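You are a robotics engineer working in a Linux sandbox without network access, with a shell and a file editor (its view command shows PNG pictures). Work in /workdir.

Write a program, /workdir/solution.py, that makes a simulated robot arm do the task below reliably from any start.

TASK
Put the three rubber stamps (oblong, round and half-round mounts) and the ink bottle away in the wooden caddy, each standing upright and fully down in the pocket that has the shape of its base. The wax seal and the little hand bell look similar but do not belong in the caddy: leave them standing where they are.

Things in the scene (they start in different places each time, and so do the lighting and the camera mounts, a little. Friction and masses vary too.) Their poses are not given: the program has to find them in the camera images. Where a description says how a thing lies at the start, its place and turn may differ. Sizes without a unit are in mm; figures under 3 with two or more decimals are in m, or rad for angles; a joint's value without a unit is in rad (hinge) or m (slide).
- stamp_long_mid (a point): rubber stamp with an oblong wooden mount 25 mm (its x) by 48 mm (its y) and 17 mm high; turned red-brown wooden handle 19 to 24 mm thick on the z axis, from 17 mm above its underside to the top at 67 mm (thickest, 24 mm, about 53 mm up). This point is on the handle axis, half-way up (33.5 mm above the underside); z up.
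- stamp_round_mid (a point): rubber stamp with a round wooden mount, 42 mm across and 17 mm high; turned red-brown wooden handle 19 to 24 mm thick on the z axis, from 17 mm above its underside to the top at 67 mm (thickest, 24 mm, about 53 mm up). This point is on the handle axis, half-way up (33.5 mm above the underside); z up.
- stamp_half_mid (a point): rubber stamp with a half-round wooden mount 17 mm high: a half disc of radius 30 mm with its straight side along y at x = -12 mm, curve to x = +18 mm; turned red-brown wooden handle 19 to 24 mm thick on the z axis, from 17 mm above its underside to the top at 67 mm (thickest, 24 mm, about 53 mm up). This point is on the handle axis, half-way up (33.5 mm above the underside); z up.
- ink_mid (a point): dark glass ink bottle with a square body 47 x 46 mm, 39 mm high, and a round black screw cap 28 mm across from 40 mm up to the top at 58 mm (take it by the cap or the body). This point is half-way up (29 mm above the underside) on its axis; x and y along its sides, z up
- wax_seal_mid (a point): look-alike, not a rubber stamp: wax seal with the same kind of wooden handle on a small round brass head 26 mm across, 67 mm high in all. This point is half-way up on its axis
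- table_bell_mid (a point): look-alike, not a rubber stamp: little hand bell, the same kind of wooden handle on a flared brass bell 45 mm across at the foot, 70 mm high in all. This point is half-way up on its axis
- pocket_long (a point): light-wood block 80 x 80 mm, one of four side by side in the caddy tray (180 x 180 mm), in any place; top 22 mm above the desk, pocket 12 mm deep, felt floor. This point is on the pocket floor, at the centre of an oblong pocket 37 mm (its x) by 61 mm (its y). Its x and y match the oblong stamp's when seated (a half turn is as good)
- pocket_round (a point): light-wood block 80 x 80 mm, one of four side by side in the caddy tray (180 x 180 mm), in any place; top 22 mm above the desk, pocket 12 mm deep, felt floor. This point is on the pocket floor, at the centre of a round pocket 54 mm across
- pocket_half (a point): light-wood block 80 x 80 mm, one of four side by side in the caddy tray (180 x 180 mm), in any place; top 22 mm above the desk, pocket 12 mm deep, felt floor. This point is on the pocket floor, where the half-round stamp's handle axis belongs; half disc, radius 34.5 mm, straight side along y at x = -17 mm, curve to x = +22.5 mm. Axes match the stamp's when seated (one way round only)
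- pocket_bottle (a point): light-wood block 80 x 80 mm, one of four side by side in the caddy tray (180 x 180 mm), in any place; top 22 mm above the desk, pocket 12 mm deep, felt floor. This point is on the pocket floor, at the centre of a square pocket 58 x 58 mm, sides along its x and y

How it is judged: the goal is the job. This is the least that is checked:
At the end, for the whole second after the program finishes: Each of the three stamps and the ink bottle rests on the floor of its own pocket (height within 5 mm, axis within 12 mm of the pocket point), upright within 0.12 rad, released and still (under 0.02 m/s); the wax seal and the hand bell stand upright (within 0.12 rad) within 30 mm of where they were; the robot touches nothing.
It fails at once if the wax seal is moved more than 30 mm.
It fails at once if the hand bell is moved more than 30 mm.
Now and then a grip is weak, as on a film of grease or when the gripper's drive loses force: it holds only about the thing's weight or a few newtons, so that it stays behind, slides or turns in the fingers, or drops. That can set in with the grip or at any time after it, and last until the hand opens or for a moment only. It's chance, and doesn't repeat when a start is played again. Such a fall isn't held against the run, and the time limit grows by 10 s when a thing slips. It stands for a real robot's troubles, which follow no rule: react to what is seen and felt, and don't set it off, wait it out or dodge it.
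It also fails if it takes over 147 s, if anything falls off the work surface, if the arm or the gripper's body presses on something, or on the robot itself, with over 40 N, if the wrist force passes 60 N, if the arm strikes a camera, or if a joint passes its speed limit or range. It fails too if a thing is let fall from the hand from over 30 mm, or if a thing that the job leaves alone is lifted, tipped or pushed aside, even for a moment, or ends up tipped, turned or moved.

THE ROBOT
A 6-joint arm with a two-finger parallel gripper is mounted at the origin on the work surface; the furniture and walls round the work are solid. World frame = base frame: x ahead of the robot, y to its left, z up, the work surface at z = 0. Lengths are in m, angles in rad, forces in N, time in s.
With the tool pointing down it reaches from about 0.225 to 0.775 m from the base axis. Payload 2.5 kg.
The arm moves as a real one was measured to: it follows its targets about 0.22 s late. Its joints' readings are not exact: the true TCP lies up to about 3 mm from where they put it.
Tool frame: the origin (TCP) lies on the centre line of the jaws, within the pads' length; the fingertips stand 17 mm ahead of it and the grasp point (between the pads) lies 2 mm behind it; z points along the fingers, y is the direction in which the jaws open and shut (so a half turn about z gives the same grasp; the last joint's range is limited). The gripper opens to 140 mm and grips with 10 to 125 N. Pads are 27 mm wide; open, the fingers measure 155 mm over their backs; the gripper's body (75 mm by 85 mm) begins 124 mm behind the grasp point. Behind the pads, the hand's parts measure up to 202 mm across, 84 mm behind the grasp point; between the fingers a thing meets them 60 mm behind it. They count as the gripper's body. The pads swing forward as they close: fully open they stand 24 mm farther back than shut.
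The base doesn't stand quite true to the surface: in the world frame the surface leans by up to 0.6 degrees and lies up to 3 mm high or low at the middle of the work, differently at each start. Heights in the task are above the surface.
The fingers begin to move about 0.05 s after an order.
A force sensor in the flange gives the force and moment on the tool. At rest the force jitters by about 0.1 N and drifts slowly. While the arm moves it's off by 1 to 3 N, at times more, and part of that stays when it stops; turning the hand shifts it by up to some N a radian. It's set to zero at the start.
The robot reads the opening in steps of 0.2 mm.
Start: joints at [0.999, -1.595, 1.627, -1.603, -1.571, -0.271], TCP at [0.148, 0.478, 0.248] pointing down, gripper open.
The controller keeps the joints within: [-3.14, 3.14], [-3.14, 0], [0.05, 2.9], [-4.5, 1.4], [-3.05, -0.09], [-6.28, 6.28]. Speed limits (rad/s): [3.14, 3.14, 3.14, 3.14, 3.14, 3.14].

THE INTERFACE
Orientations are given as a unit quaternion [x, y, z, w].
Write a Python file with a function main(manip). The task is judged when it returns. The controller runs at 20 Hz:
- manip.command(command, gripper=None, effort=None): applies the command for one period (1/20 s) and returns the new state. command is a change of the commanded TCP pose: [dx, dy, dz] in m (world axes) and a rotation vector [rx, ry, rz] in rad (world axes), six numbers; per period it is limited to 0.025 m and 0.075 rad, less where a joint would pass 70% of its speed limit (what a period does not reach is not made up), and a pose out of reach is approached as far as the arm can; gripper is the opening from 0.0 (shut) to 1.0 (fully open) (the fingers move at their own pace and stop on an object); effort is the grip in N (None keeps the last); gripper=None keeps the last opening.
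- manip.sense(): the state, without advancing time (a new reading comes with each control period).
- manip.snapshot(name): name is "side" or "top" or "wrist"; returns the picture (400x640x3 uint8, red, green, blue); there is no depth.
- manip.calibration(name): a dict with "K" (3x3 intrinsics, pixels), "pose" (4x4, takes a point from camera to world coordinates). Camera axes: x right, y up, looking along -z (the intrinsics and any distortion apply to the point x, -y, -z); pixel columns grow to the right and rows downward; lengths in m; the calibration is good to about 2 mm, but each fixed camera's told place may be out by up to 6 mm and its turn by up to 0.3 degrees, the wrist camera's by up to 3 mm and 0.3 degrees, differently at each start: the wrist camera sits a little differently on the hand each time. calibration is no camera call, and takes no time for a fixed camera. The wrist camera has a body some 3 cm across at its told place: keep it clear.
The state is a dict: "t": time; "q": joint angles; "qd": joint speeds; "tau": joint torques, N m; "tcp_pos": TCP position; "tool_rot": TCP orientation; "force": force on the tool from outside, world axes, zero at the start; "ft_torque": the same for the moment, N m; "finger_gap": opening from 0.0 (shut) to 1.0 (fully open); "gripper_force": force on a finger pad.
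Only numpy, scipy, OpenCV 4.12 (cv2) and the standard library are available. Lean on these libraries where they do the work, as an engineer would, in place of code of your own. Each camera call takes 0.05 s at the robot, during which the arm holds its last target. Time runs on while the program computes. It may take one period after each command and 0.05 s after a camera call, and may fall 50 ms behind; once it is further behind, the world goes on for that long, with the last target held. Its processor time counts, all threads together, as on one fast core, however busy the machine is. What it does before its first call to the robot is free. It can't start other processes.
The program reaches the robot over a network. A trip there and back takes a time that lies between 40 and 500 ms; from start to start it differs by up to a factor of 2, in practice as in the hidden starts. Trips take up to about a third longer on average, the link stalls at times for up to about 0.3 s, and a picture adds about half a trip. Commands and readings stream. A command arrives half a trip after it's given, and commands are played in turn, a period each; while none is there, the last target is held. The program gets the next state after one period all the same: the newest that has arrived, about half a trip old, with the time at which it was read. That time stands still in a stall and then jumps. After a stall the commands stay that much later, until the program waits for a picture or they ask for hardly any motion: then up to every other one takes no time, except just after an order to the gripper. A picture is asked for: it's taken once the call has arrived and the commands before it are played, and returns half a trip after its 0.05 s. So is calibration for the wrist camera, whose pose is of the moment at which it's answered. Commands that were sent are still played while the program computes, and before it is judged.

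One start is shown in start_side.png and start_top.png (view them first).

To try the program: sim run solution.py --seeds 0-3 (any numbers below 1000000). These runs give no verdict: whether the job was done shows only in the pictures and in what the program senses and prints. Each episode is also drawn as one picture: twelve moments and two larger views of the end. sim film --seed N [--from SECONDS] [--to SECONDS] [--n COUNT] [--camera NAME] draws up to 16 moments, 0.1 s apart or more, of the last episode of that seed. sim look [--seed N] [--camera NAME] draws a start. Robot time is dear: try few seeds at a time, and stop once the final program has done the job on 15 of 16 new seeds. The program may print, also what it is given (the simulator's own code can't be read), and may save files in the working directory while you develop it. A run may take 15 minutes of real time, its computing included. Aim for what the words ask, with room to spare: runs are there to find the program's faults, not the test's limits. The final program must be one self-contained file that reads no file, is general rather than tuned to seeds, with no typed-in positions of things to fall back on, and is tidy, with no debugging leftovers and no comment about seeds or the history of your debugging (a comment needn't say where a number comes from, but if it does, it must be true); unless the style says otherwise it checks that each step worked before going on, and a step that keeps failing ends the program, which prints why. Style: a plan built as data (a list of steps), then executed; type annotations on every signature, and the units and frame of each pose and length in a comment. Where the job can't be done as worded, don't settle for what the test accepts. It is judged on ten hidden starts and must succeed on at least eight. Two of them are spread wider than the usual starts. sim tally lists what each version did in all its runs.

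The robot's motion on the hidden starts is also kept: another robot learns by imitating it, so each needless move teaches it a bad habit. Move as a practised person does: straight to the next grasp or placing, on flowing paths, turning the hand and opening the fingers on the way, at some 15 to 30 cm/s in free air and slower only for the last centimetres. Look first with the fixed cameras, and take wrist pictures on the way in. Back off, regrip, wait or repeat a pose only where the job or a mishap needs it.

View /workdir/start_side.png

View /workdir/start_top.png

```bash
cd /workdir; ls -la; sim --help; sim run --help; sim look --help; sim film --help; nproc; python3 -V
```

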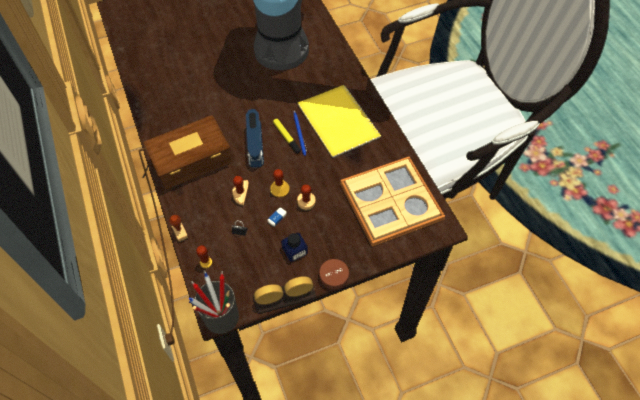

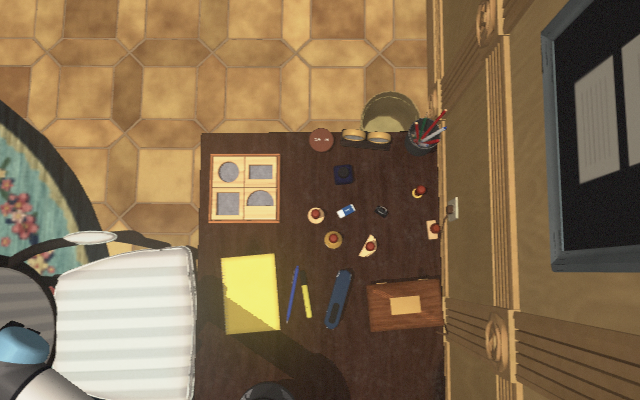

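```text
total 820
drwxr-xr-x  3 agent agent   4096 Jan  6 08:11 .
drwxr-xr-x 23 root  root    4096 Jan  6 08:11 ..
drwxr-xr-x  2 agent agent   4096 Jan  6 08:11 pics
-rw-r--r--  1 agent agent 433790 Jan  1  1970 start_side.png
-rw-r--r--  1 agent agent 389441 Jan  1  1970 start_top.png
usage: sim [-h] {run,look,film,tally} ...

positional arguments:
  {run,look,film,tally}

options:
  -h, --help            show this help message and exit
usage: sim run [-h] [--seeds SEEDS] [--film] program

positional arguments:
  program

options:
  -h, --help     show this help message and exit
  --seeds SEEDS
  --film
usage: sim look [-h] [--seed SEED] [--camera CAMERA]

options:
  -h, --help       show this help message and exit
  --seed SEED
  --camera CAMERA
usage: sim film [-h] [--seed SEED] [--from START] [--to STOP] [--n N]
                [--camera CAMERA]

options:
  -h, --help       show this help message and exit
  --seed SEED
  --from START
  --to STOP
  --n N
  --camera CAMERA
4
Python 3.13.15
```

```bash
cd /workdir; for s in 0 1 2 3; do sim look --seed $s; done; sim look --seed 0 --camera wrist; ls -la pics; sim tally
```

```text
picture: /workdir/pics/look_1.png
picture: /workdir/pics/look_2.png
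picture: /workdir/pics/look_3.png
picture: /workdir/pics/look_4.png
picture: /workdir/pics/look_5.png
total 2080
drwxr-xr-x 2 agent agent   4096 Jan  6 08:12 .
drwxr-xr-x 3 agent agent   4096 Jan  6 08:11 ..
-rw-r--r-- 1 agent agent 423181 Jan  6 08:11 look_1.png
-rw-r--r-- 1 agent agent 429690 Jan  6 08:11 look_2.png
-rw-r--r-- 1 agent agent 432352 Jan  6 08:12 look_3.png
-rw-r--r-- 1 agent agent 429686 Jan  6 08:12 look_4.png
-rw-r--r-- 1 agent agent 399044 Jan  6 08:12 look_5.png
no runs yet
```

View /workdir/pics/look_1.png

View /workdir/pics/look_2.png

View /workdir/pics/look_5.png

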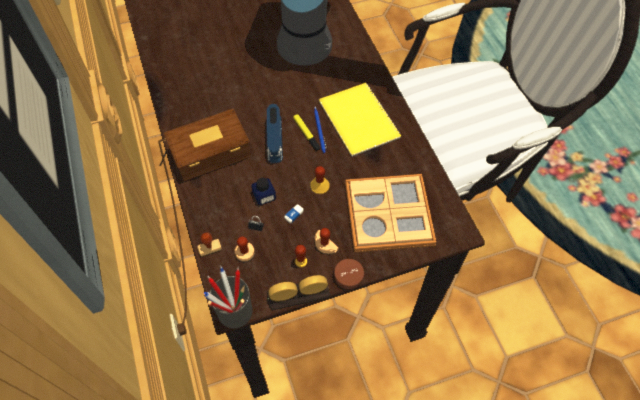

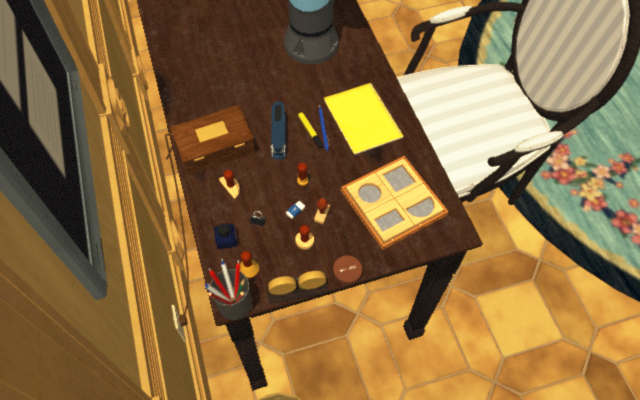

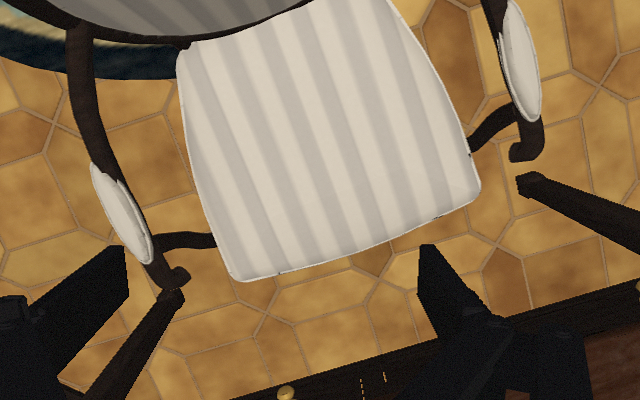

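```bash
cd /workdir; mkdir -p data; cat > probe.py <<'E'
import numpy as np, pickle, os, time, glob
def main(manip):
    d={}
    s=manip.sense(); print(s)
    for n in ("top","side","wrist"):
        d[n]=manip.snapshot(n); d[n+"_cal"]=manip.calibration(n); print(n,manip.sense()["t"],d[n+"_cal"])
    d["state"]=manip.sense()
    k=len(glob.glob("data/p_*.pkl"))
    pickle.dump(d,open(f"data/p_{k}.pkl","wb"))
E
sim run probe.py --seeds 0-0; ls data pics
```

```text
seed 0: ran (2.04 s)
  peaks (forces smoothed over 0.04 s; joint_speed as a share of its limit): {'wrist_N': 0.02, 'joint_speed': 0.0}
  printed:
    {'t': 0.0, 'q': array([ 0.9987  , -1.5945  ,  1.6272  , -1.6035  , -1.5708  , -0.271308]), 'qd': array([ 0.00054966, -0.00028194, -0.00087643, -0.0005361 , -0.00038987,
            0.0001147 ]), 'tau': array([ 4.72548100e-03, -2.27376986e+01, -2.36926797e+01, -2.63677825e+00,
           -8.87979462e-03,  3.12667261e-03]), 'tcp_pos': array([0.14813848, 0.47755984, 0.24819886]), 'tool_rot': array([8.05069324e-01, 5.93180735e-01, 2.36980376e-06, 1.06313123e-06]), 'force': array([0., 0., 0.]), 'ft_torque': array([-4.01364811e-05, -5.64733112e-04,  3.41612933e-04]), 'gripper_force': 0.0, 'finger_gap': 0.9997499999999999}
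    top 0.15 {'K': array([[539.39025426,   0.        , 321.07551577],
           [  0.        , 539.39025426, 200.52848699],
           [  0.        ,   0.        ,   1.        ]]), 'pose': array([[ 0.00265758,  0.9937408 , -0.11167879,  0.3721429 ],
           [-0.99998965,  0.00222851, -0.00396659, -0.12279528],
           [-0.00369288,  0.11168817,  0.99373644,  1.376244  ],
           [ 0.        ,  0.        ,  0.        ,  1.        ]])}
    side 0.3833 {'K': array([[593.01743832,   0.        , 310.29649197],
           [  0.        , 593.01743832, 195.70332557],
           [  0.        ,   0.        ,   1.        ]]), 'pose': array([[ 0.31821069, -0.8091664 ,  0.49395515,  1.14302681],
           [ 0.94801509,  0.27328189, -0.1630472 , -0.35938527],
           [-0.00305668,  0.5201603 ,  0.85406318,  1.18118969],
           [ 0.        ,  0.        ,  0.        ,  1.        ]])}
    wrist 0.6833 {'K': array([[442.85988715,   0.        , 315.75120423],
           [  0.        , 442.85988715, 202.5755474 ],
           [  0.        ,   0.        ,   1.        ]]), 'pose': array([[ 9.54889616e-01,  2.87951294e-01,  7.25938967e-02,
             1.93633955e-01],
           [-2.96960932e-01,  9.26052292e-01,  2.32897742e-01,
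             5.48909700e-01],
           [-1.62538236e-04, -2.43949187e-01,  9.69788001e-01,
             4.55531895e-01],
           [ 0.00000000e+00,  0.00000000e+00,  0.00000000e+00,
             1.00000000e+00]])}
1 run
data:
p_0.pkl

pics:
look_1.png
look_2.png
look_3.png
look_4.png
look_5.png
```

```bash
cd /workdir; sed -i 's/; print(s)//; s/; print(n,manip.sense()\["t"\],d\[n+"_cal"\])/; print(n,manip.sense()["t"],d[n+"_cal"]["pose"][:3,3].round(3),d[n+"_cal"]["K"][0,0])/' probe.py; for s in $(seq 1 19); do sim run probe.py --seeds $s | grep -E "top|side|wrist "; done; ls data
```

```text
    top 0.1417 [ 0.383 -0.125  1.37 ] 539.3902542552353
    side 0.3417 [ 1.17  -0.347  1.198] 593.0174383248724
    wrist 0.65 [0.194 0.549 0.456] 442.8598871483472
    top 0.2333 [ 0.355 -0.143  1.397] 539.3902542552353
    side 0.4417 [ 1.163 -0.361  1.197] 593.0174383248724
    wrist 0.775 [0.194 0.549 0.456] 442.8598871483472
    top 0.175 [ 0.359 -0.138  1.389] 539.3902542552353
    side 0.3917 [ 1.131 -0.359  1.198] 593.0174383248724
    wrist 0.7833 [0.194 0.549 0.456] 442.8598871483472
    top 0.175 [ 0.382 -0.125  1.369] 539.3902542552353
    side 0.4333 [ 1.156 -0.344  1.203] 593.0174383248724
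    wrist 0.7667 [0.194 0.549 0.456] 442.8598871483472
    top 0.1167 [ 0.349 -0.139  1.395] 539.3902542552353
    side 0.5167 [ 1.172 -0.368  1.186] 593.0174383248724
    wrist 0.875 [0.194 0.549 0.456] 442.8598871483472
    top 0.1583 [ 0.366 -0.149  1.4  ] 539.3902542552353
    side 0.4333 [ 1.154 -0.36   1.202] 593.0174383248724
    wrist 0.8083 [0.194 0.549 0.456] 442.8598871483472
    top 0.2333 [ 0.367 -0.128  1.367] 539.3902542552353
    side 0.475 [ 1.139 -0.381  1.177] 593.0174383248724
    wrist 0.8833 [0.194 0.549 0.456] 442.8598871483472
    top 0.2 [ 0.352 -0.12   1.388] 539.3902542552353
    side 0.45 [ 1.175 -0.344  1.194] 593.0174383248724
    wrist 0.875 [0.194 0.549 0.456] 442.8598871483472
    top 0.1333 [ 0.355 -0.127  1.393] 539.3902542552353
    side 0.3167 [ 1.17  -0.368  1.182] 593.0174383248724
    wrist 0.575 [0.194 0.549 0.456] 442.8598871483472
    top 0.175 [ 0.37  -0.136  1.402] 539.3902542552353
    side 0.4167 [ 1.165 -0.337  1.176] 593.0174383248724
    wrist 0.8083 [0.194 0.549 0.456] 442.8598871483472
    top 0.15 [ 0.344 -0.124  1.364] 539.3902542552353
    side 0.3417 [ 1.143 -0.352  1.185] 593.0174383248724
    wrist 0.7 [0.194 0.549 0.456] 442.8598871483472
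    top 0.15 [ 0.344 -0.128  1.399] 539.3902542552353
    side 0.425 [ 1.158 -0.359  1.206] 593.0174383248724
    wrist 0.8 [0.194 0.549 0.456] 442.8598871483472
    top 0.1417 [ 0.38  -0.145  1.376] 539.3902542552353
    side 0.35 [ 1.177 -0.374  1.18 ] 593.0174383248724
    wrist 0.6667 [0.194 0.549 0.456] 442.8598871483472
    top 0.2 [ 0.342 -0.127  1.366] 539.3902542552353
    side 0.4583 [ 1.17  -0.334  1.188] 593.0174383248724
    wrist 0.9167 [0.194 0.549 0.456] 442.8598871483472
    top 0.1333 [ 0.349 -0.153  1.363] 539.3902542552353
    side 0.325 [ 1.173 -0.379  1.194] 593.0174383248724
    wrist 0.5917 [0.194 0.549 0.456] 442.8598871483472
    top 0.1917 [ 0.348 -0.127  1.401] 539.3902542552353
    side 0.4 [ 1.178 -0.357  1.201] 593.0174383248724
    wrist 0.75 [0.194 0.549 0.456] 442.8598871483472
    top 0.1667 [ 0.366 -0.13   1.365] 539.3902542552353
    side 0.425 [ 1.15  -0.382  1.2  ] 593.0174383248724
    wrist 0.7917 [0.194 0.549 0.456] 442.8598871483472
    top 0.1583 [ 0.331 -0.142  1.392] 539.3902542552353
    side 0.35 [ 1.138 -0.357  1.221] 593.0174383248724
    wrist 0.6583 [0.194 0.549 0.456] 442.8598871483472
    top 0.2583 [ 0.345 -0.144  1.394] 539.3902542552353
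    side 0.4333 [ 1.144 -0.345  1.186] 593.0174383248724
    wrist 0.7333 [0.194 0.549 0.456] 442.8598871483472
p_0.pkl
p_1.pkl
p_10.pkl
p_11.pkl
p_12.pkl
p_13.pkl
p_14.pkl
p_15.pkl
p_16.pkl
p_17.pkl
p_18.pkl
p_19.pkl
p_2.pkl
p_3.pkl
p_4.pkl
p_5.pkl
p_6.pkl
p_7.pkl
p_8.pkl
p_9.pkl
```

```bash
cd /workdir; cat > rect.py <<'E'
import numpy as np, pickle, cv2, sys
def proj(cal,P):
    T=np.linalg.inv(cal["pose"]); c=P@T[:3,:3].T+T[:3,3]; c=c*[1,-1,-1]
    u=c@cal["K"].T; return u[...,:2]/u[...,2:]
def rect(img,cal,z,x0=.2,x1=.75,y0=-.42,y1=.2,res=.001):
    X,Y=np.meshgrid(np.arange(x1,x0,-res),np.arange(y1,y0,-res),indexing='ij')
    u=proj(cal,np.stack([X,Y,np.full_like(X,z)],-1)).astype('f4')
    return cv2.remap(img,u[...,0],u[...,1],cv2.INTER_CUBIC)
if __name__=="__main__":
  for name,rng in (("a",range(0,9)),("b",range(9,18))):
    ims=[]
    for k in rng:
        d=pickle.load(open(f"data/p_{k}.pkl","rb"))
        ims.append(rect(d["top"],d["top_cal"],0.017))
    cv2.imwrite(f"pics/m{name}.png",np.vstack([np.hstack(ims[i:i+3]) for i in (0,3,6)])[...,::-1])
  d=pickle.load(open(f"data/p_0.pkl","rb"))
  cv2.imwrite("pics/z.png",np.vstack([cv2.resize(d["top"][120:290,190:480],None,fx=5,fy=5,interpolation=cv2.INTER_CUBIC),cv2.resize(d["side"][150:320,170:460],None,fx=5,fy=5,interpolation=cv2.INTER_CUBIC)])[...,::-1])
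E
python3 rect.py
```

View /workdir/pics/ma.png

View /workdir/pics/mb.png

View /workdir/pics/z.png

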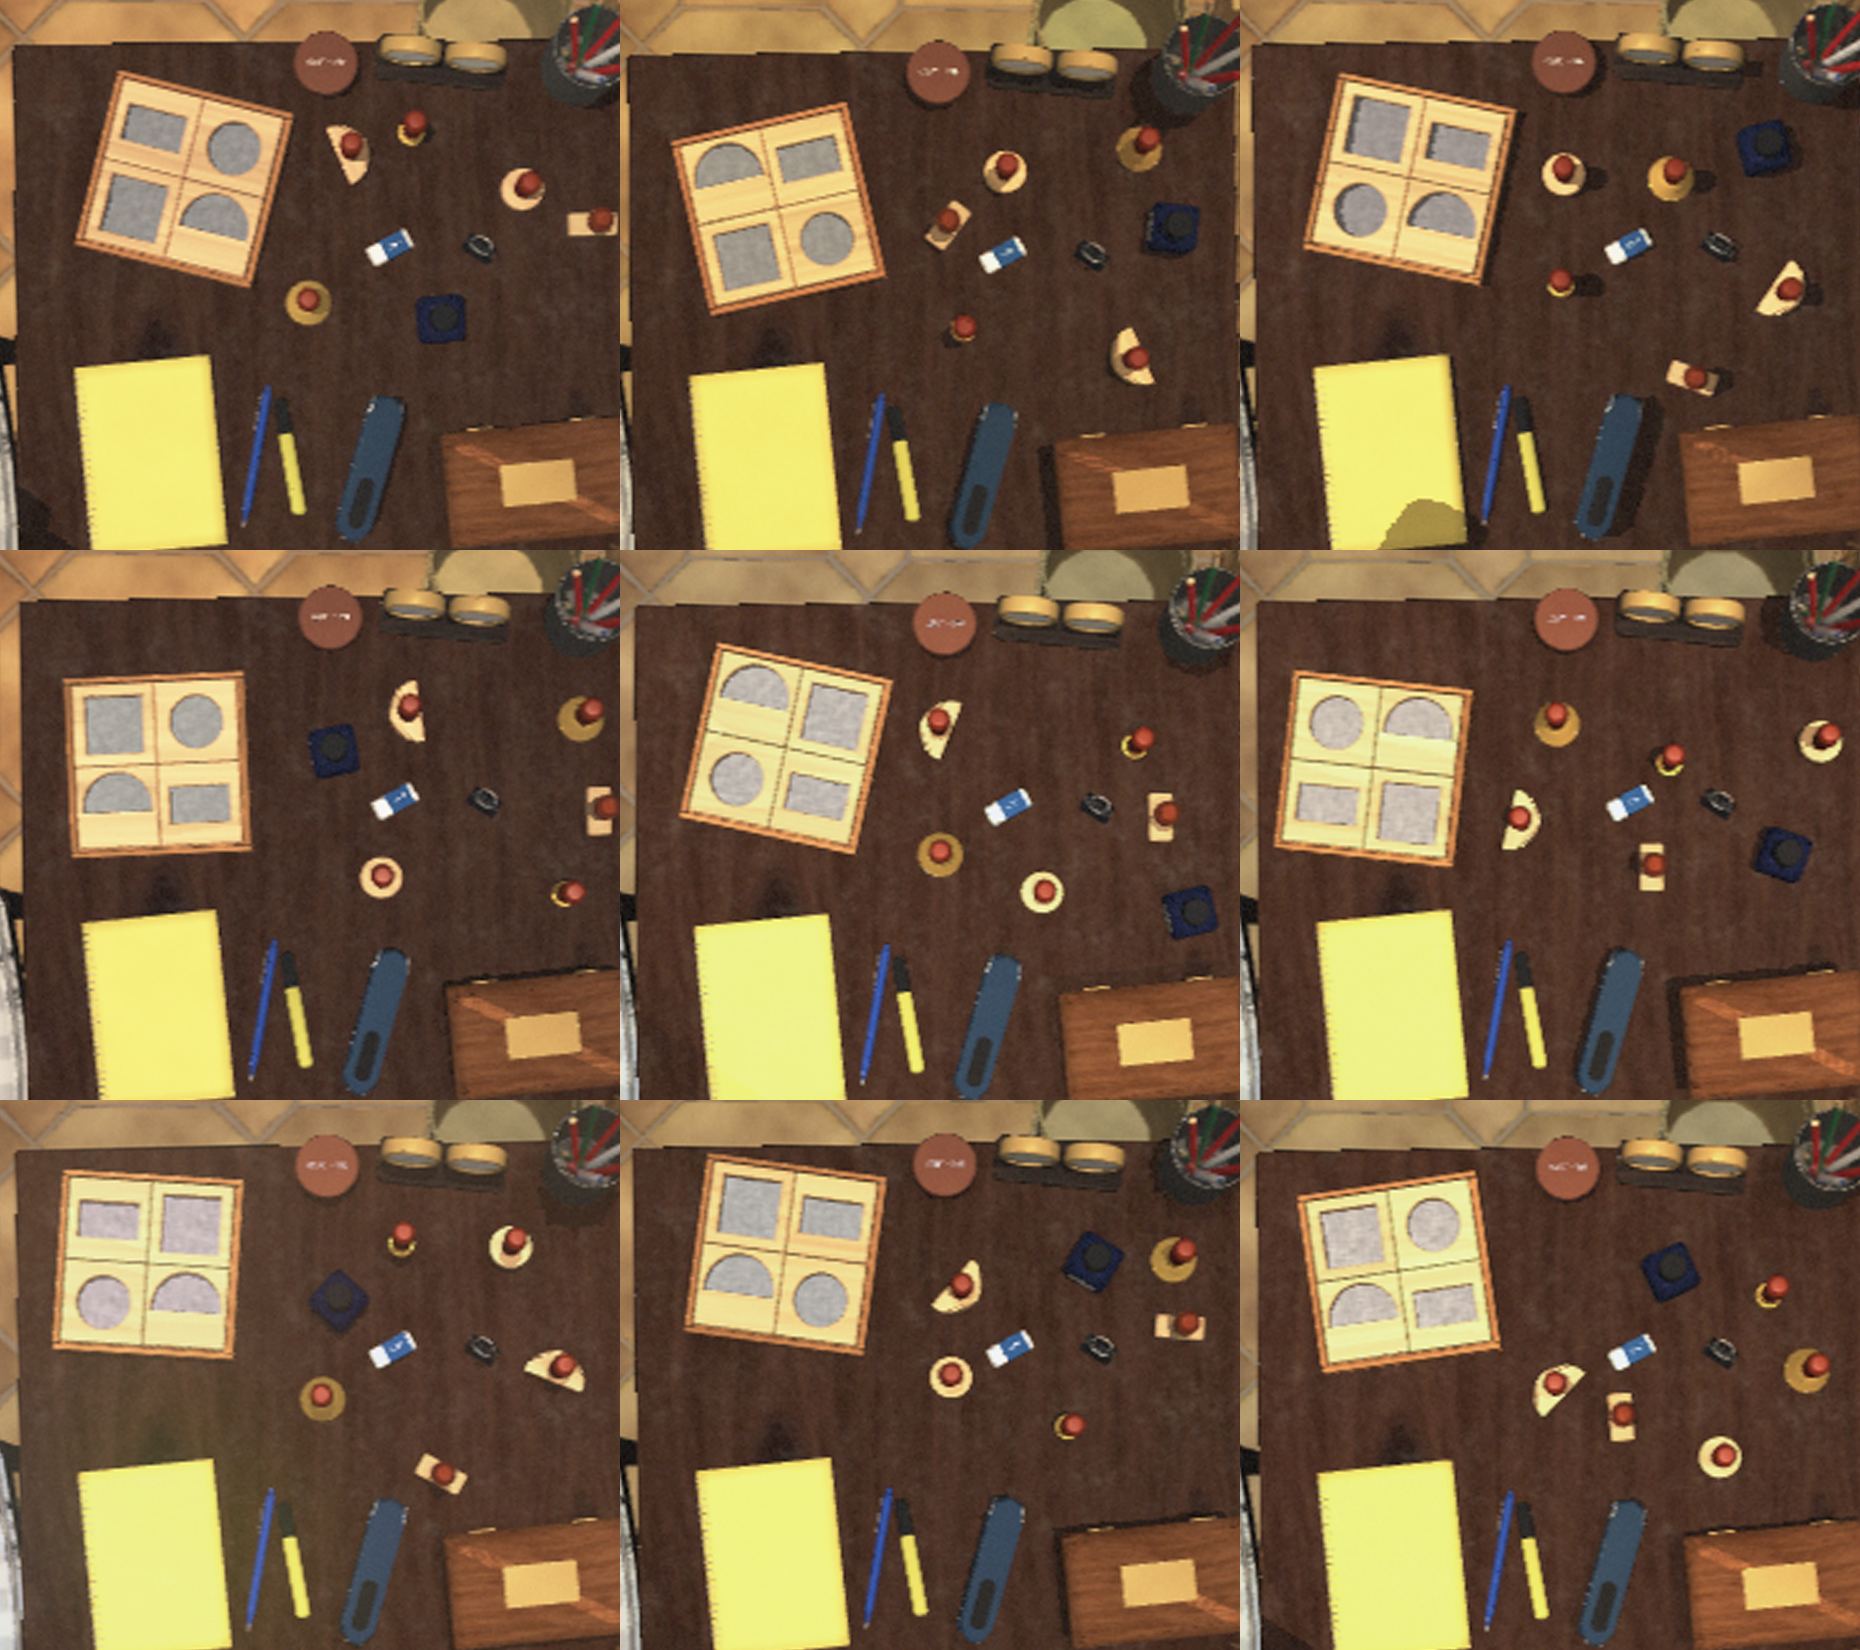

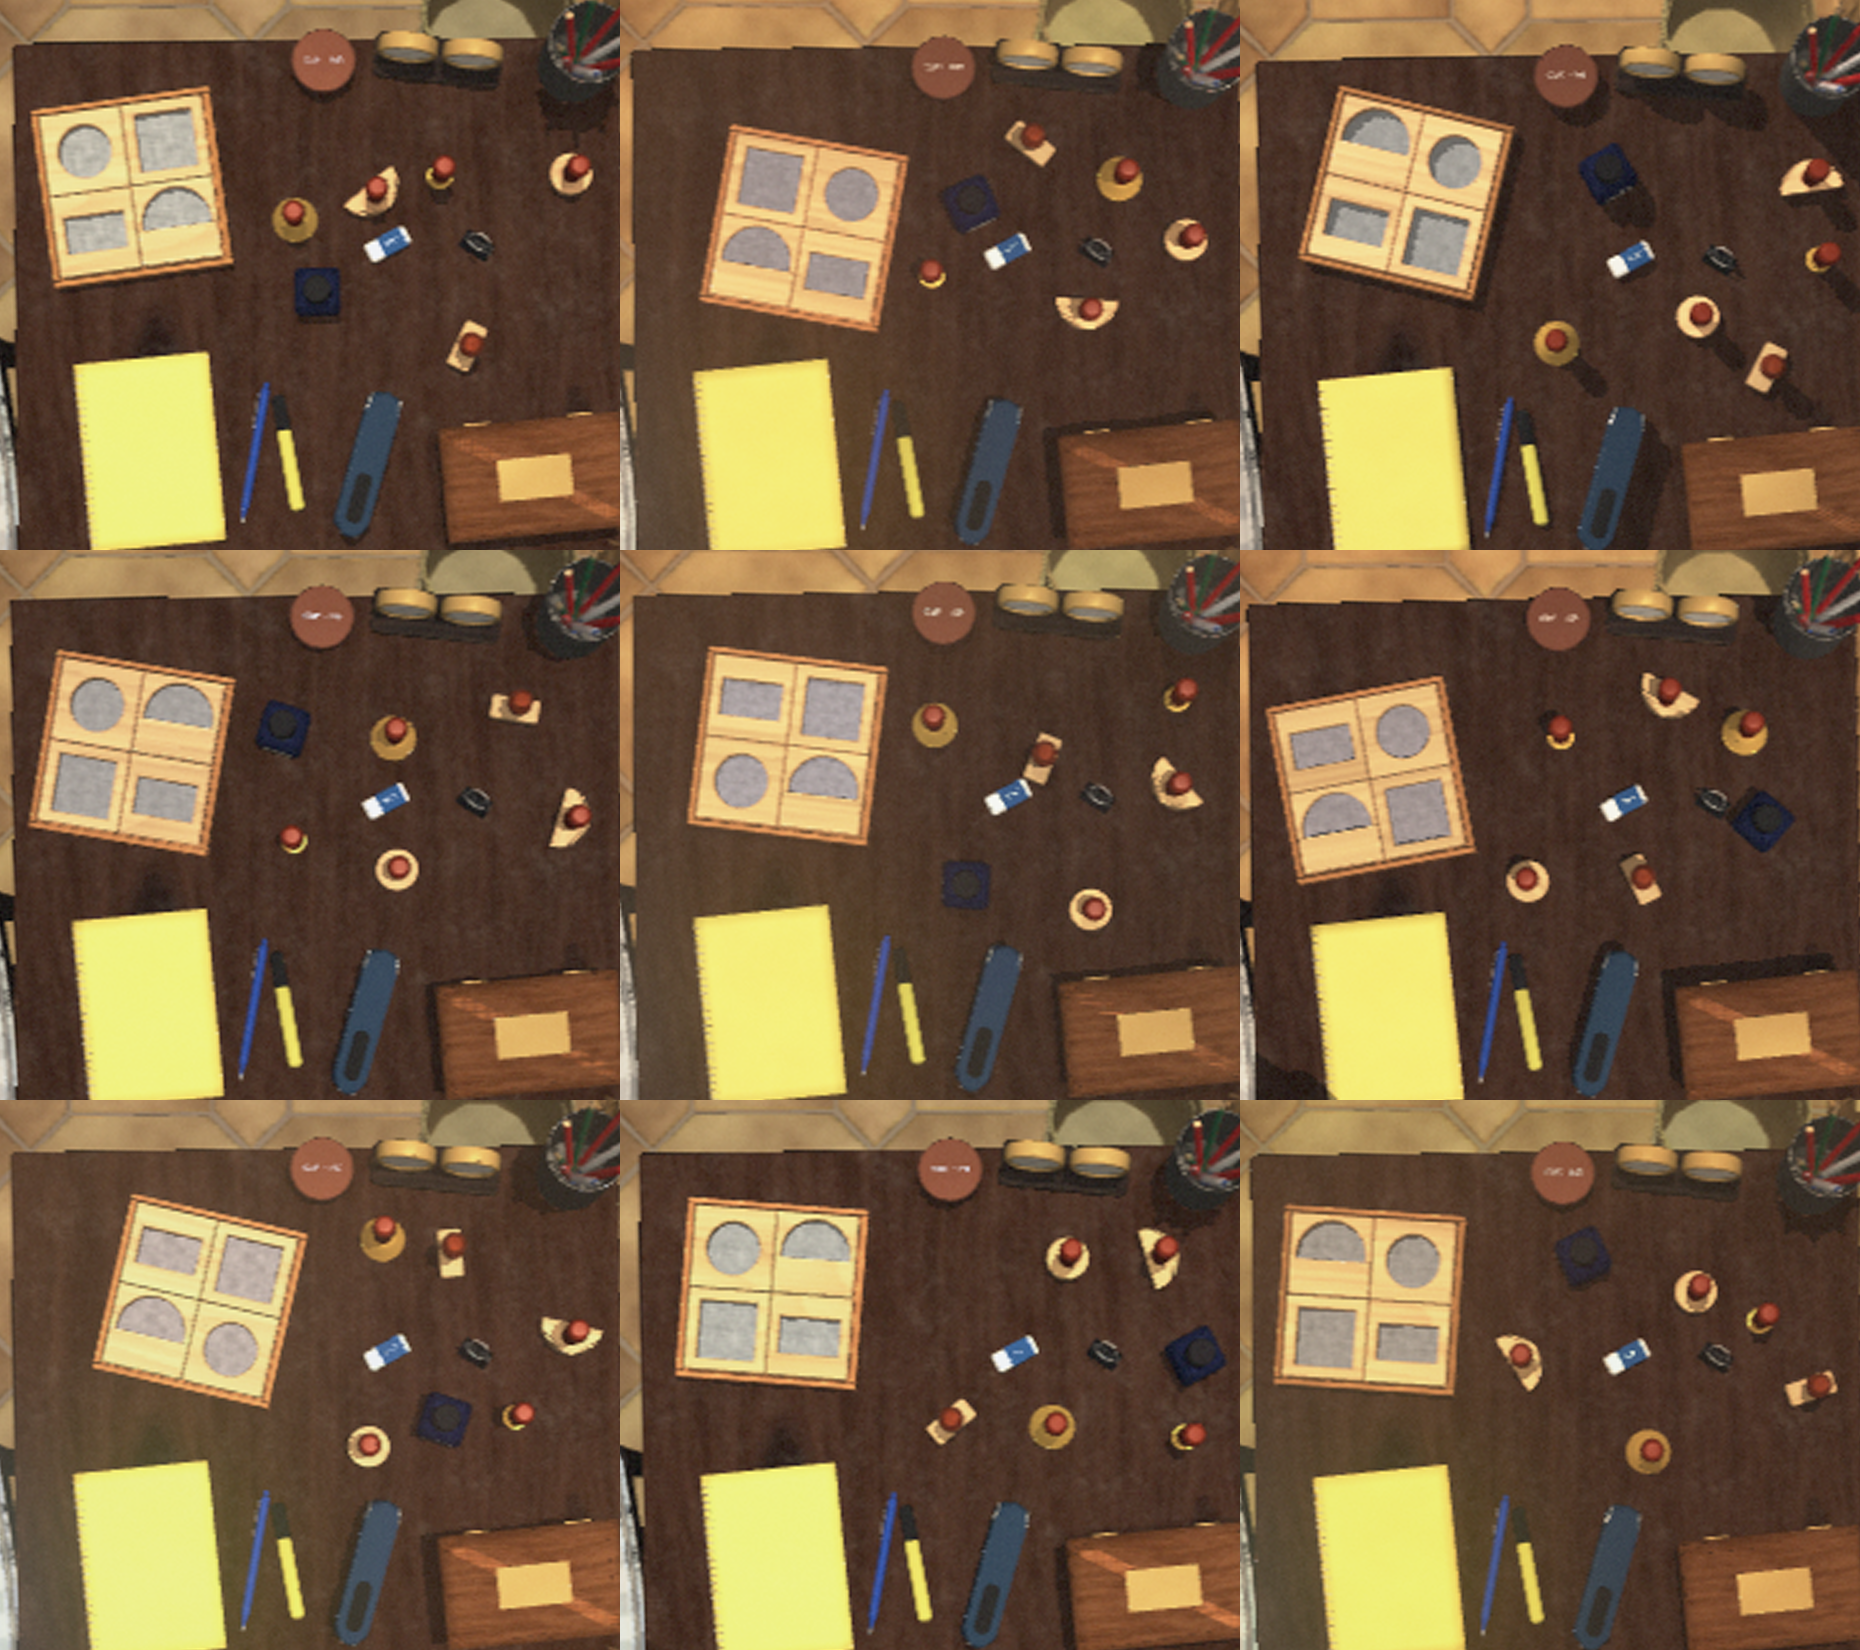

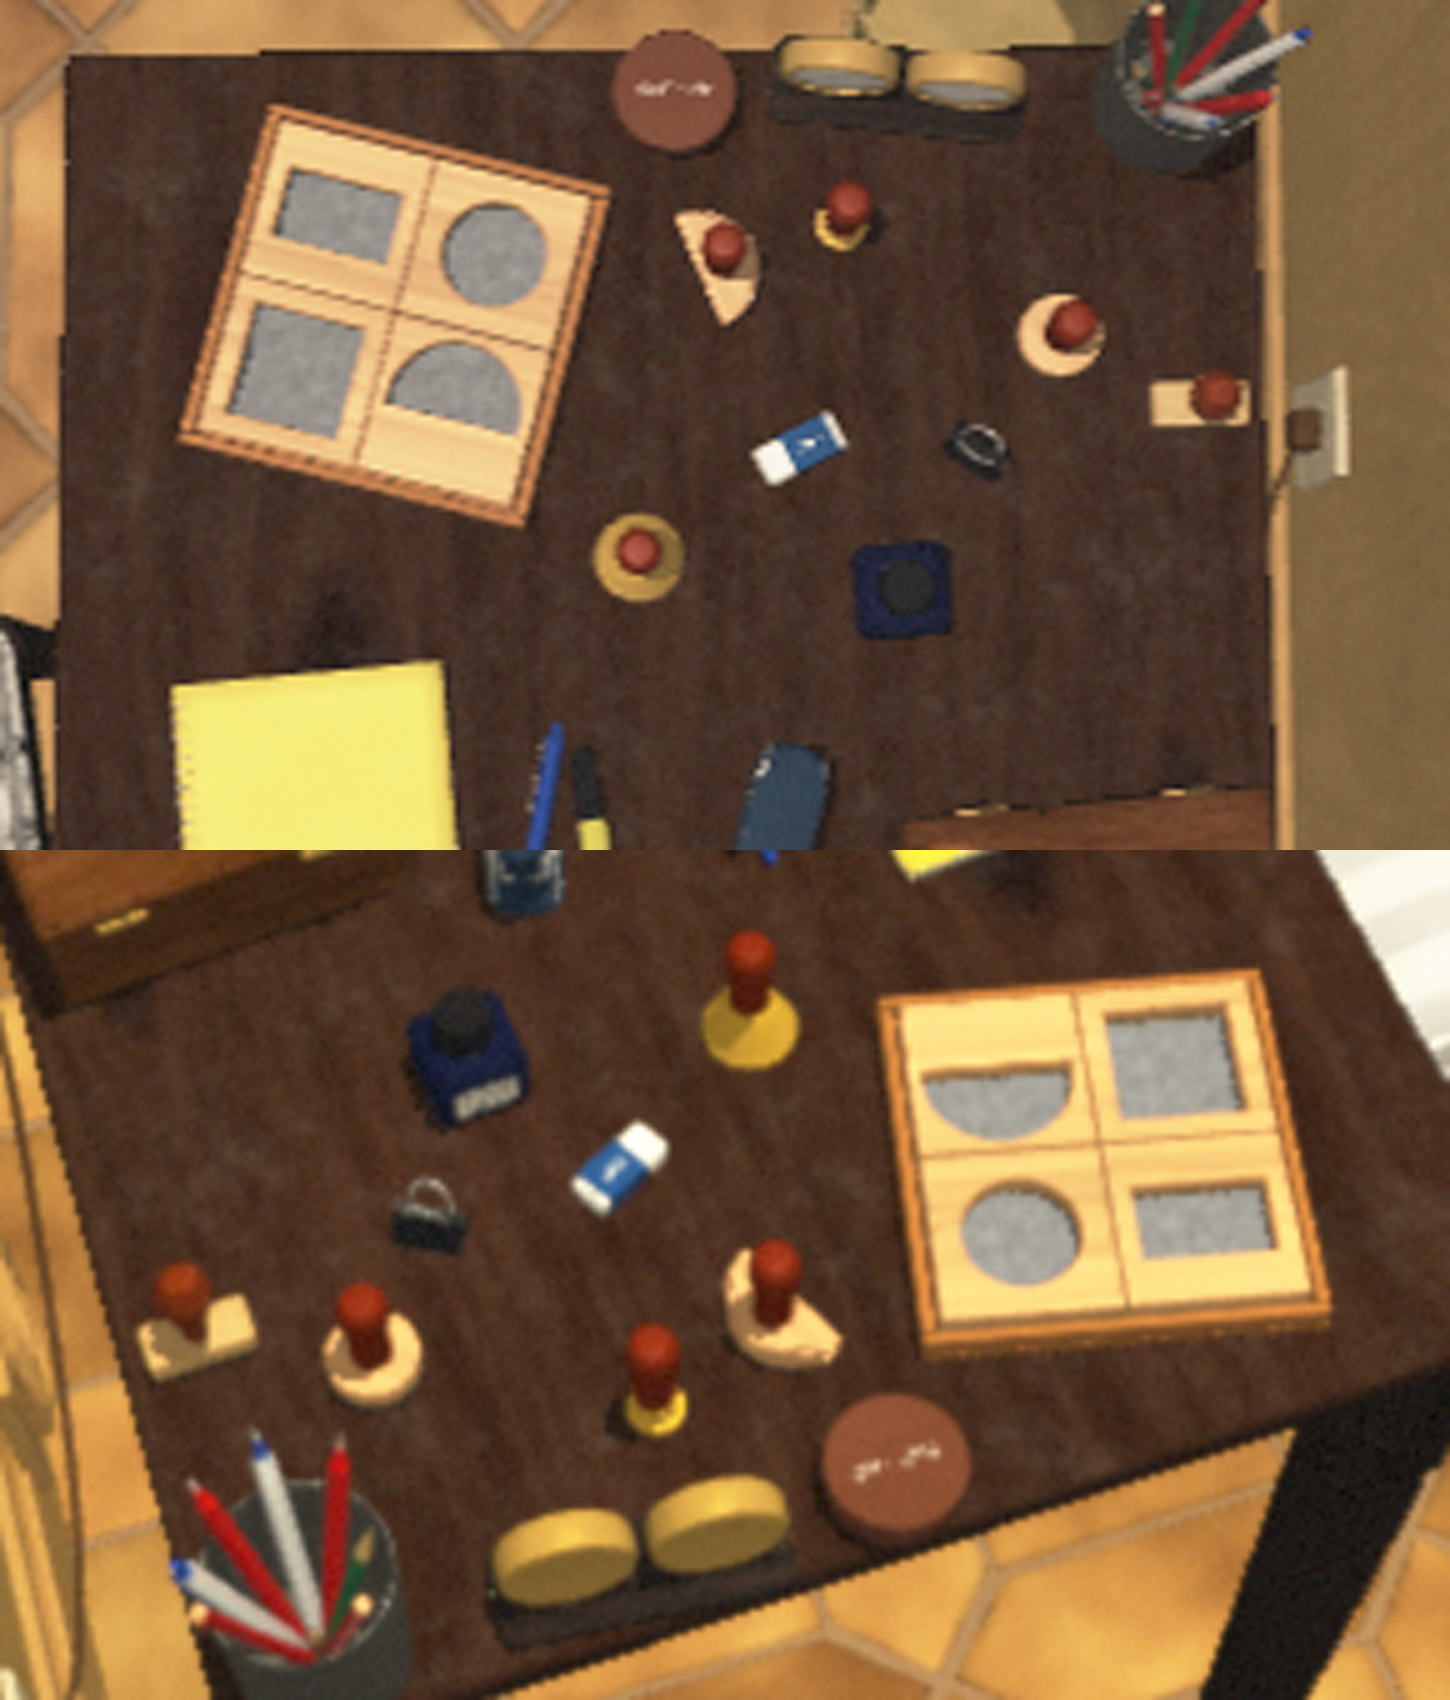

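```bash
cd /workdir; cat > t.py <<'E'
import numpy as np, pickle, cv2
from rect import *
d=pickle.load(open("data/p_0.pkl","rb"))
cv2.imwrite("pics/z.png",np.vstack([cv2.resize(d[n],None,fx=2.5,fy=2.5,interpolation=cv2.INTER_CUBIC) for n in("top","side")])[...,::-1])
# plane sweep for wall
rows=[]
for y in (-.45,-.48,-.51,-.54,-.57):
    Z,X=np.meshgrid(np.arange(.7,-.2,-.002),np.arange(0.1,.95,.002),indexing='ij')
    P=np.stack([X,np.full_like(X,y),Z],-1)
    r=[]
    for n in("top","side"):
        u=proj(d[n+"_cal"],P).astype('f4'); r.append(cv2.remap(d[n],u[...,0],u[...,1],cv2.INTER_LINEAR))
    rows.append(np.vstack(r))
cv2.imwrite("pics/w.png",np.hstack(rows)[...,::-1])
E
python3 t.py
```

View /workdir/pics/z.png

View /workdir/pics/w.png

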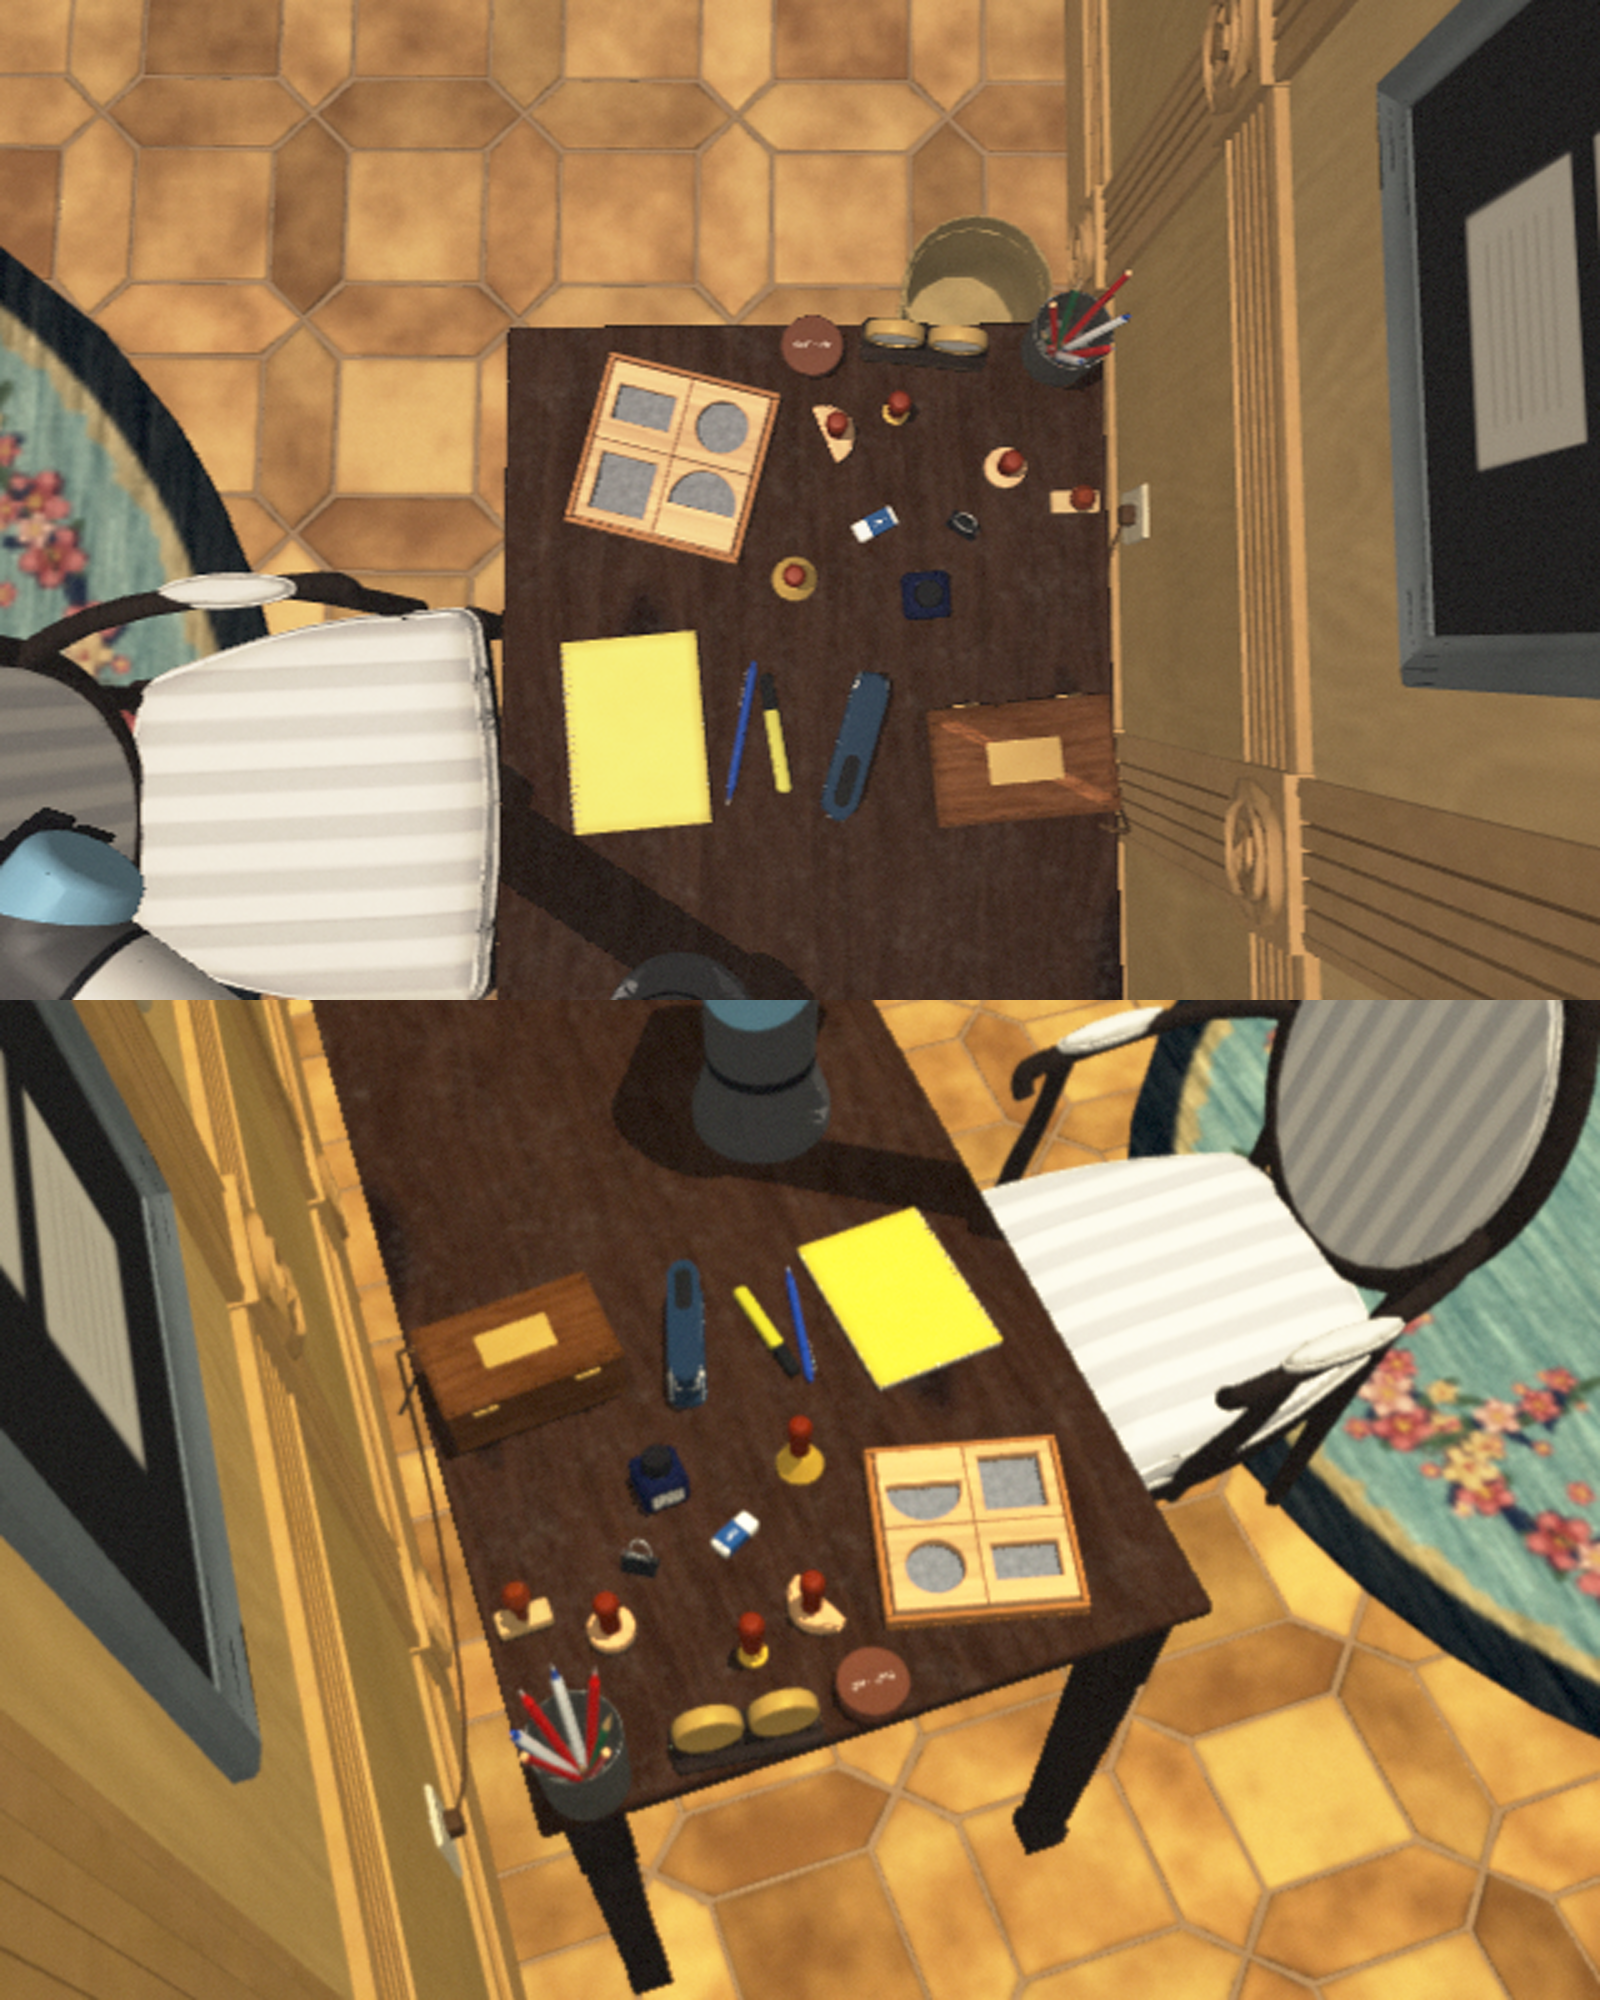

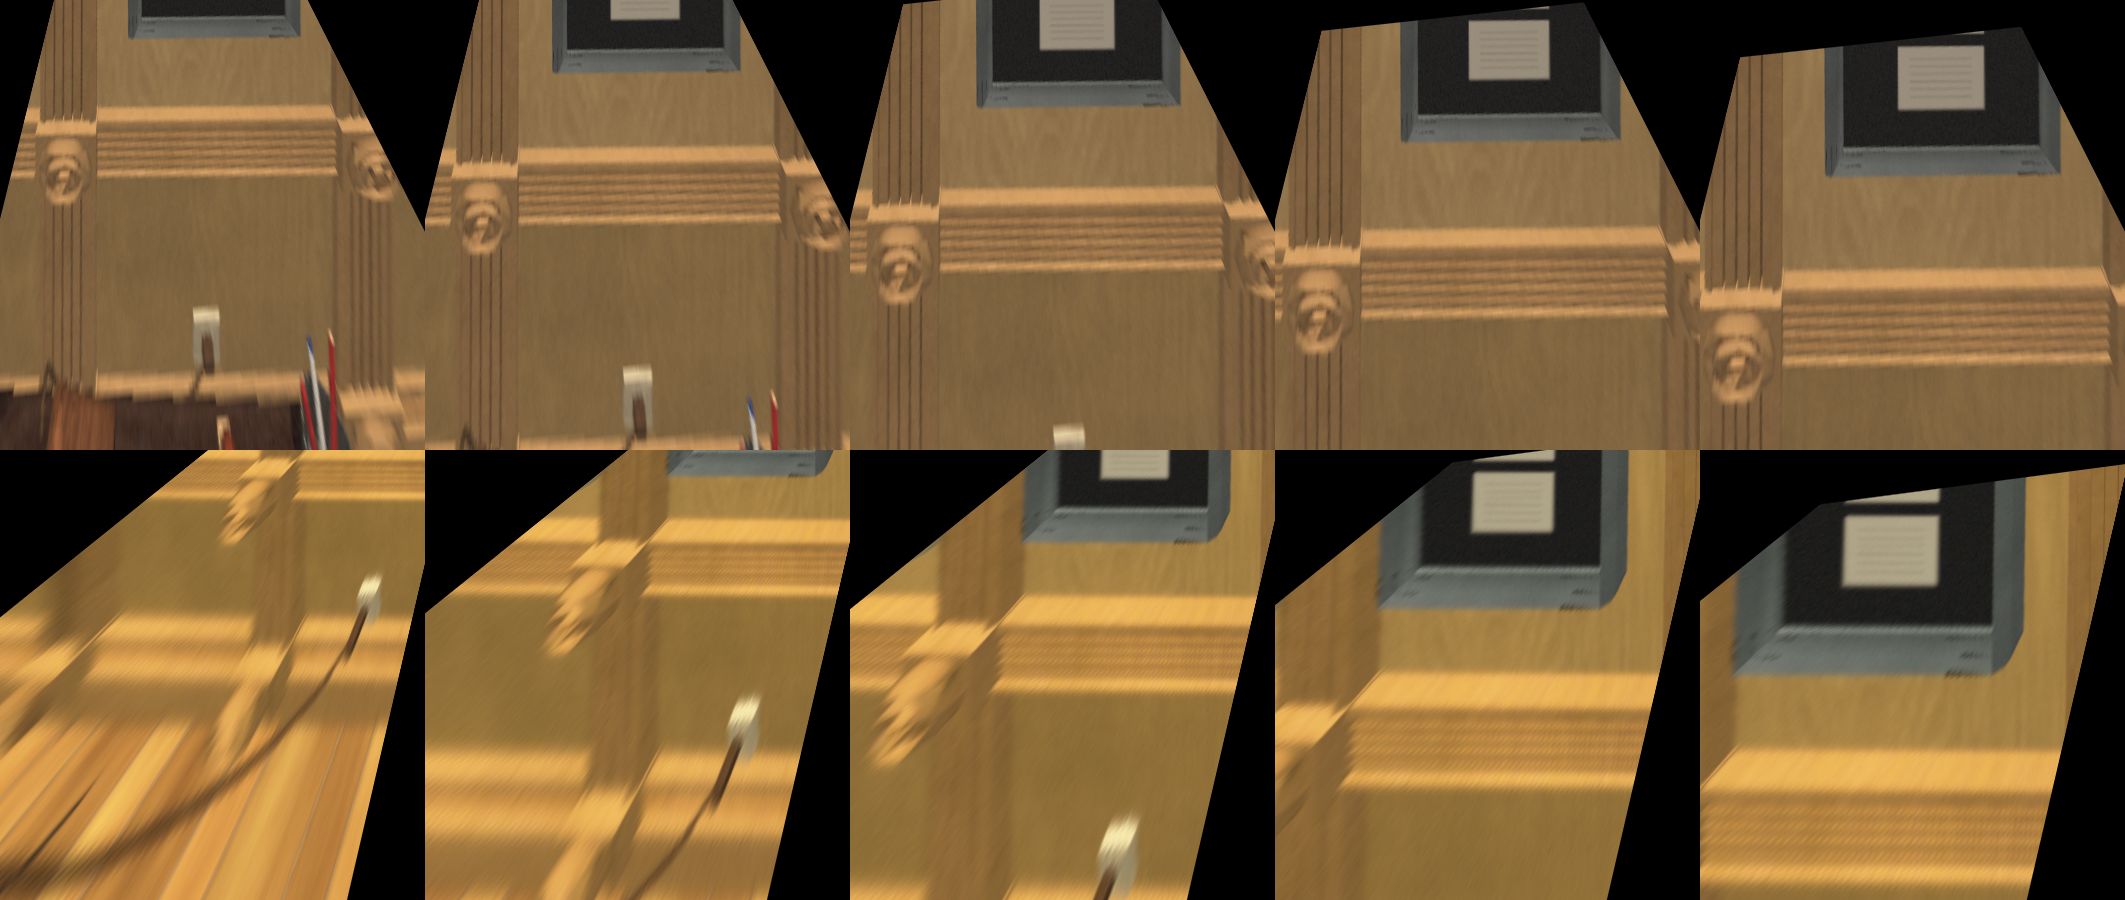

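```bash
cd /workdir; cat > t.py <<'E'
import numpy as np, pickle, cv2
from rect import *
d=pickle.load(open("data/p_0.pkl","rb"))
def ray(cal,u):
    v=np.linalg.inv(cal["K"])@[u[0],u[1],1]; v=cal["pose"][:3,:3]@(v*[1,-1,-1]); return cal["pose"][:3,3],v/np.linalg.norm(v)
def tri(n,a,b):
    A=0;B=0
    rs=[ray(d["top_cal"],np.array(a)/2.5-.3),ray(d["side_cal"],(np.array(b)-[0,1000])/2.5-.3)]
    for o,v in rs:
        M=np.eye(3)-np.outer(v,v);A=A+M;B=B+M@o
    p=np.linalg.solve(A,B);print(n,p.round(3),np.linalg.norm(np.cross(p-o,v)).round(4))
tri("rosette",(1240,850),(283,1275))
tri("frame corner",(1405,684),(168,1198))
tri("blue pen",(1128,317),(516,1736))
tri("red pen",(1129,273),(527,1757))
tri("red pen2",(1110,349),(523,1692))
tri("white",(1098,356),(555,1668))
tri("box corner",(927,712),(622,1350))
tri("tin",(812,344),(872,1680))
tri("clock",(893,328),(783,1700))
tri("clock",(957,334),(707,1717))
tri("desk corner",(510,328),(1210,1605))
tri("knob",(793,574),(799,1427))
from scipy.spatial.transform import Rotation as R
s=d["state"];T=np.eye(4);T[:3,:3]=R.from_quat(s["tool_rot"]).as_matrix();T[:3,3]=s["tcp_pos"]
np.set_printoptions(precision=4,suppress=True)
print(T)
for k in range(4):
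  d=pickle.load(open(f"data/p_{k}.pkl","rb"))
  print(np.linalg.inv(T)@d["wrist_cal"]["pose"],d["wrist_cal"]["K"][:2,2],d["state"]["tcp_pos"])
E
python3 t.py
```

```text
rosette [ 0.201 -0.506  0.158] 0.002
frame corner [ 0.353 -0.536  0.426] 0.0029
blue pen [ 0.685 -0.416  0.148] 0.0032
red pen [ 0.717 -0.411  0.18 ] 0.003
red pen2 [ 0.654 -0.401  0.149] 0.0009
white [ 0.646 -0.38   0.162] 0.008
box corner [ 0.317 -0.236  0.08 ] 0.0003
tin [ 0.684 -0.125  0.038] 0.0006
clock [ 0.692 -0.206  0.073] 0.0002
clock [ 0.686 -0.268  0.073] 0.0002
desk corner [0.704 0.185 0.019] 0.0002
knob [ 0.448 -0.108  0.077] 0.0004
[[ 0.2963  0.9551  0.      0.1481]
 [ 0.9551 -0.2963  0.      0.4776]
 [ 0.      0.     -1.      0.2482]
 [ 0.      0.      0.      1.    ]]
[[-0.0007  0.9698  0.244   0.0816]
 [ 1.      0.0006  0.0003  0.0223]
 [ 0.0002  0.244  -0.9698 -0.2073]
 [ 0.      0.      0.      1.    ]] [315.7512 202.5755] [0.1481 0.4776 0.2482]
[[-0.0007  0.9698  0.244   0.0816]
 [ 1.      0.0006  0.0003  0.0223]
 [ 0.0002  0.244  -0.9698 -0.2073]
 [ 0.      0.      0.      1.    ]] [315.7512 202.5755] [0.1481 0.4776 0.2482]
[[-0.0007  0.9698  0.244   0.0816]
 [ 1.      0.0006  0.0003  0.0223]
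 [ 0.0002  0.244  -0.9698 -0.2073]
 [ 0.      0.      0.      1.    ]] [315.7512 202.5755] [0.1481 0.4776 0.2482]
[[-0.0007  0.9698  0.244   0.0816]
 [ 1.      0.0006  0.0003  0.0223]
 [ 0.0002  0.244  -0.9698 -0.2073]
 [ 0.      0.      0.      1.    ]] [315.7512 202.5755] [0.1481 0.4776 0.2482]
```

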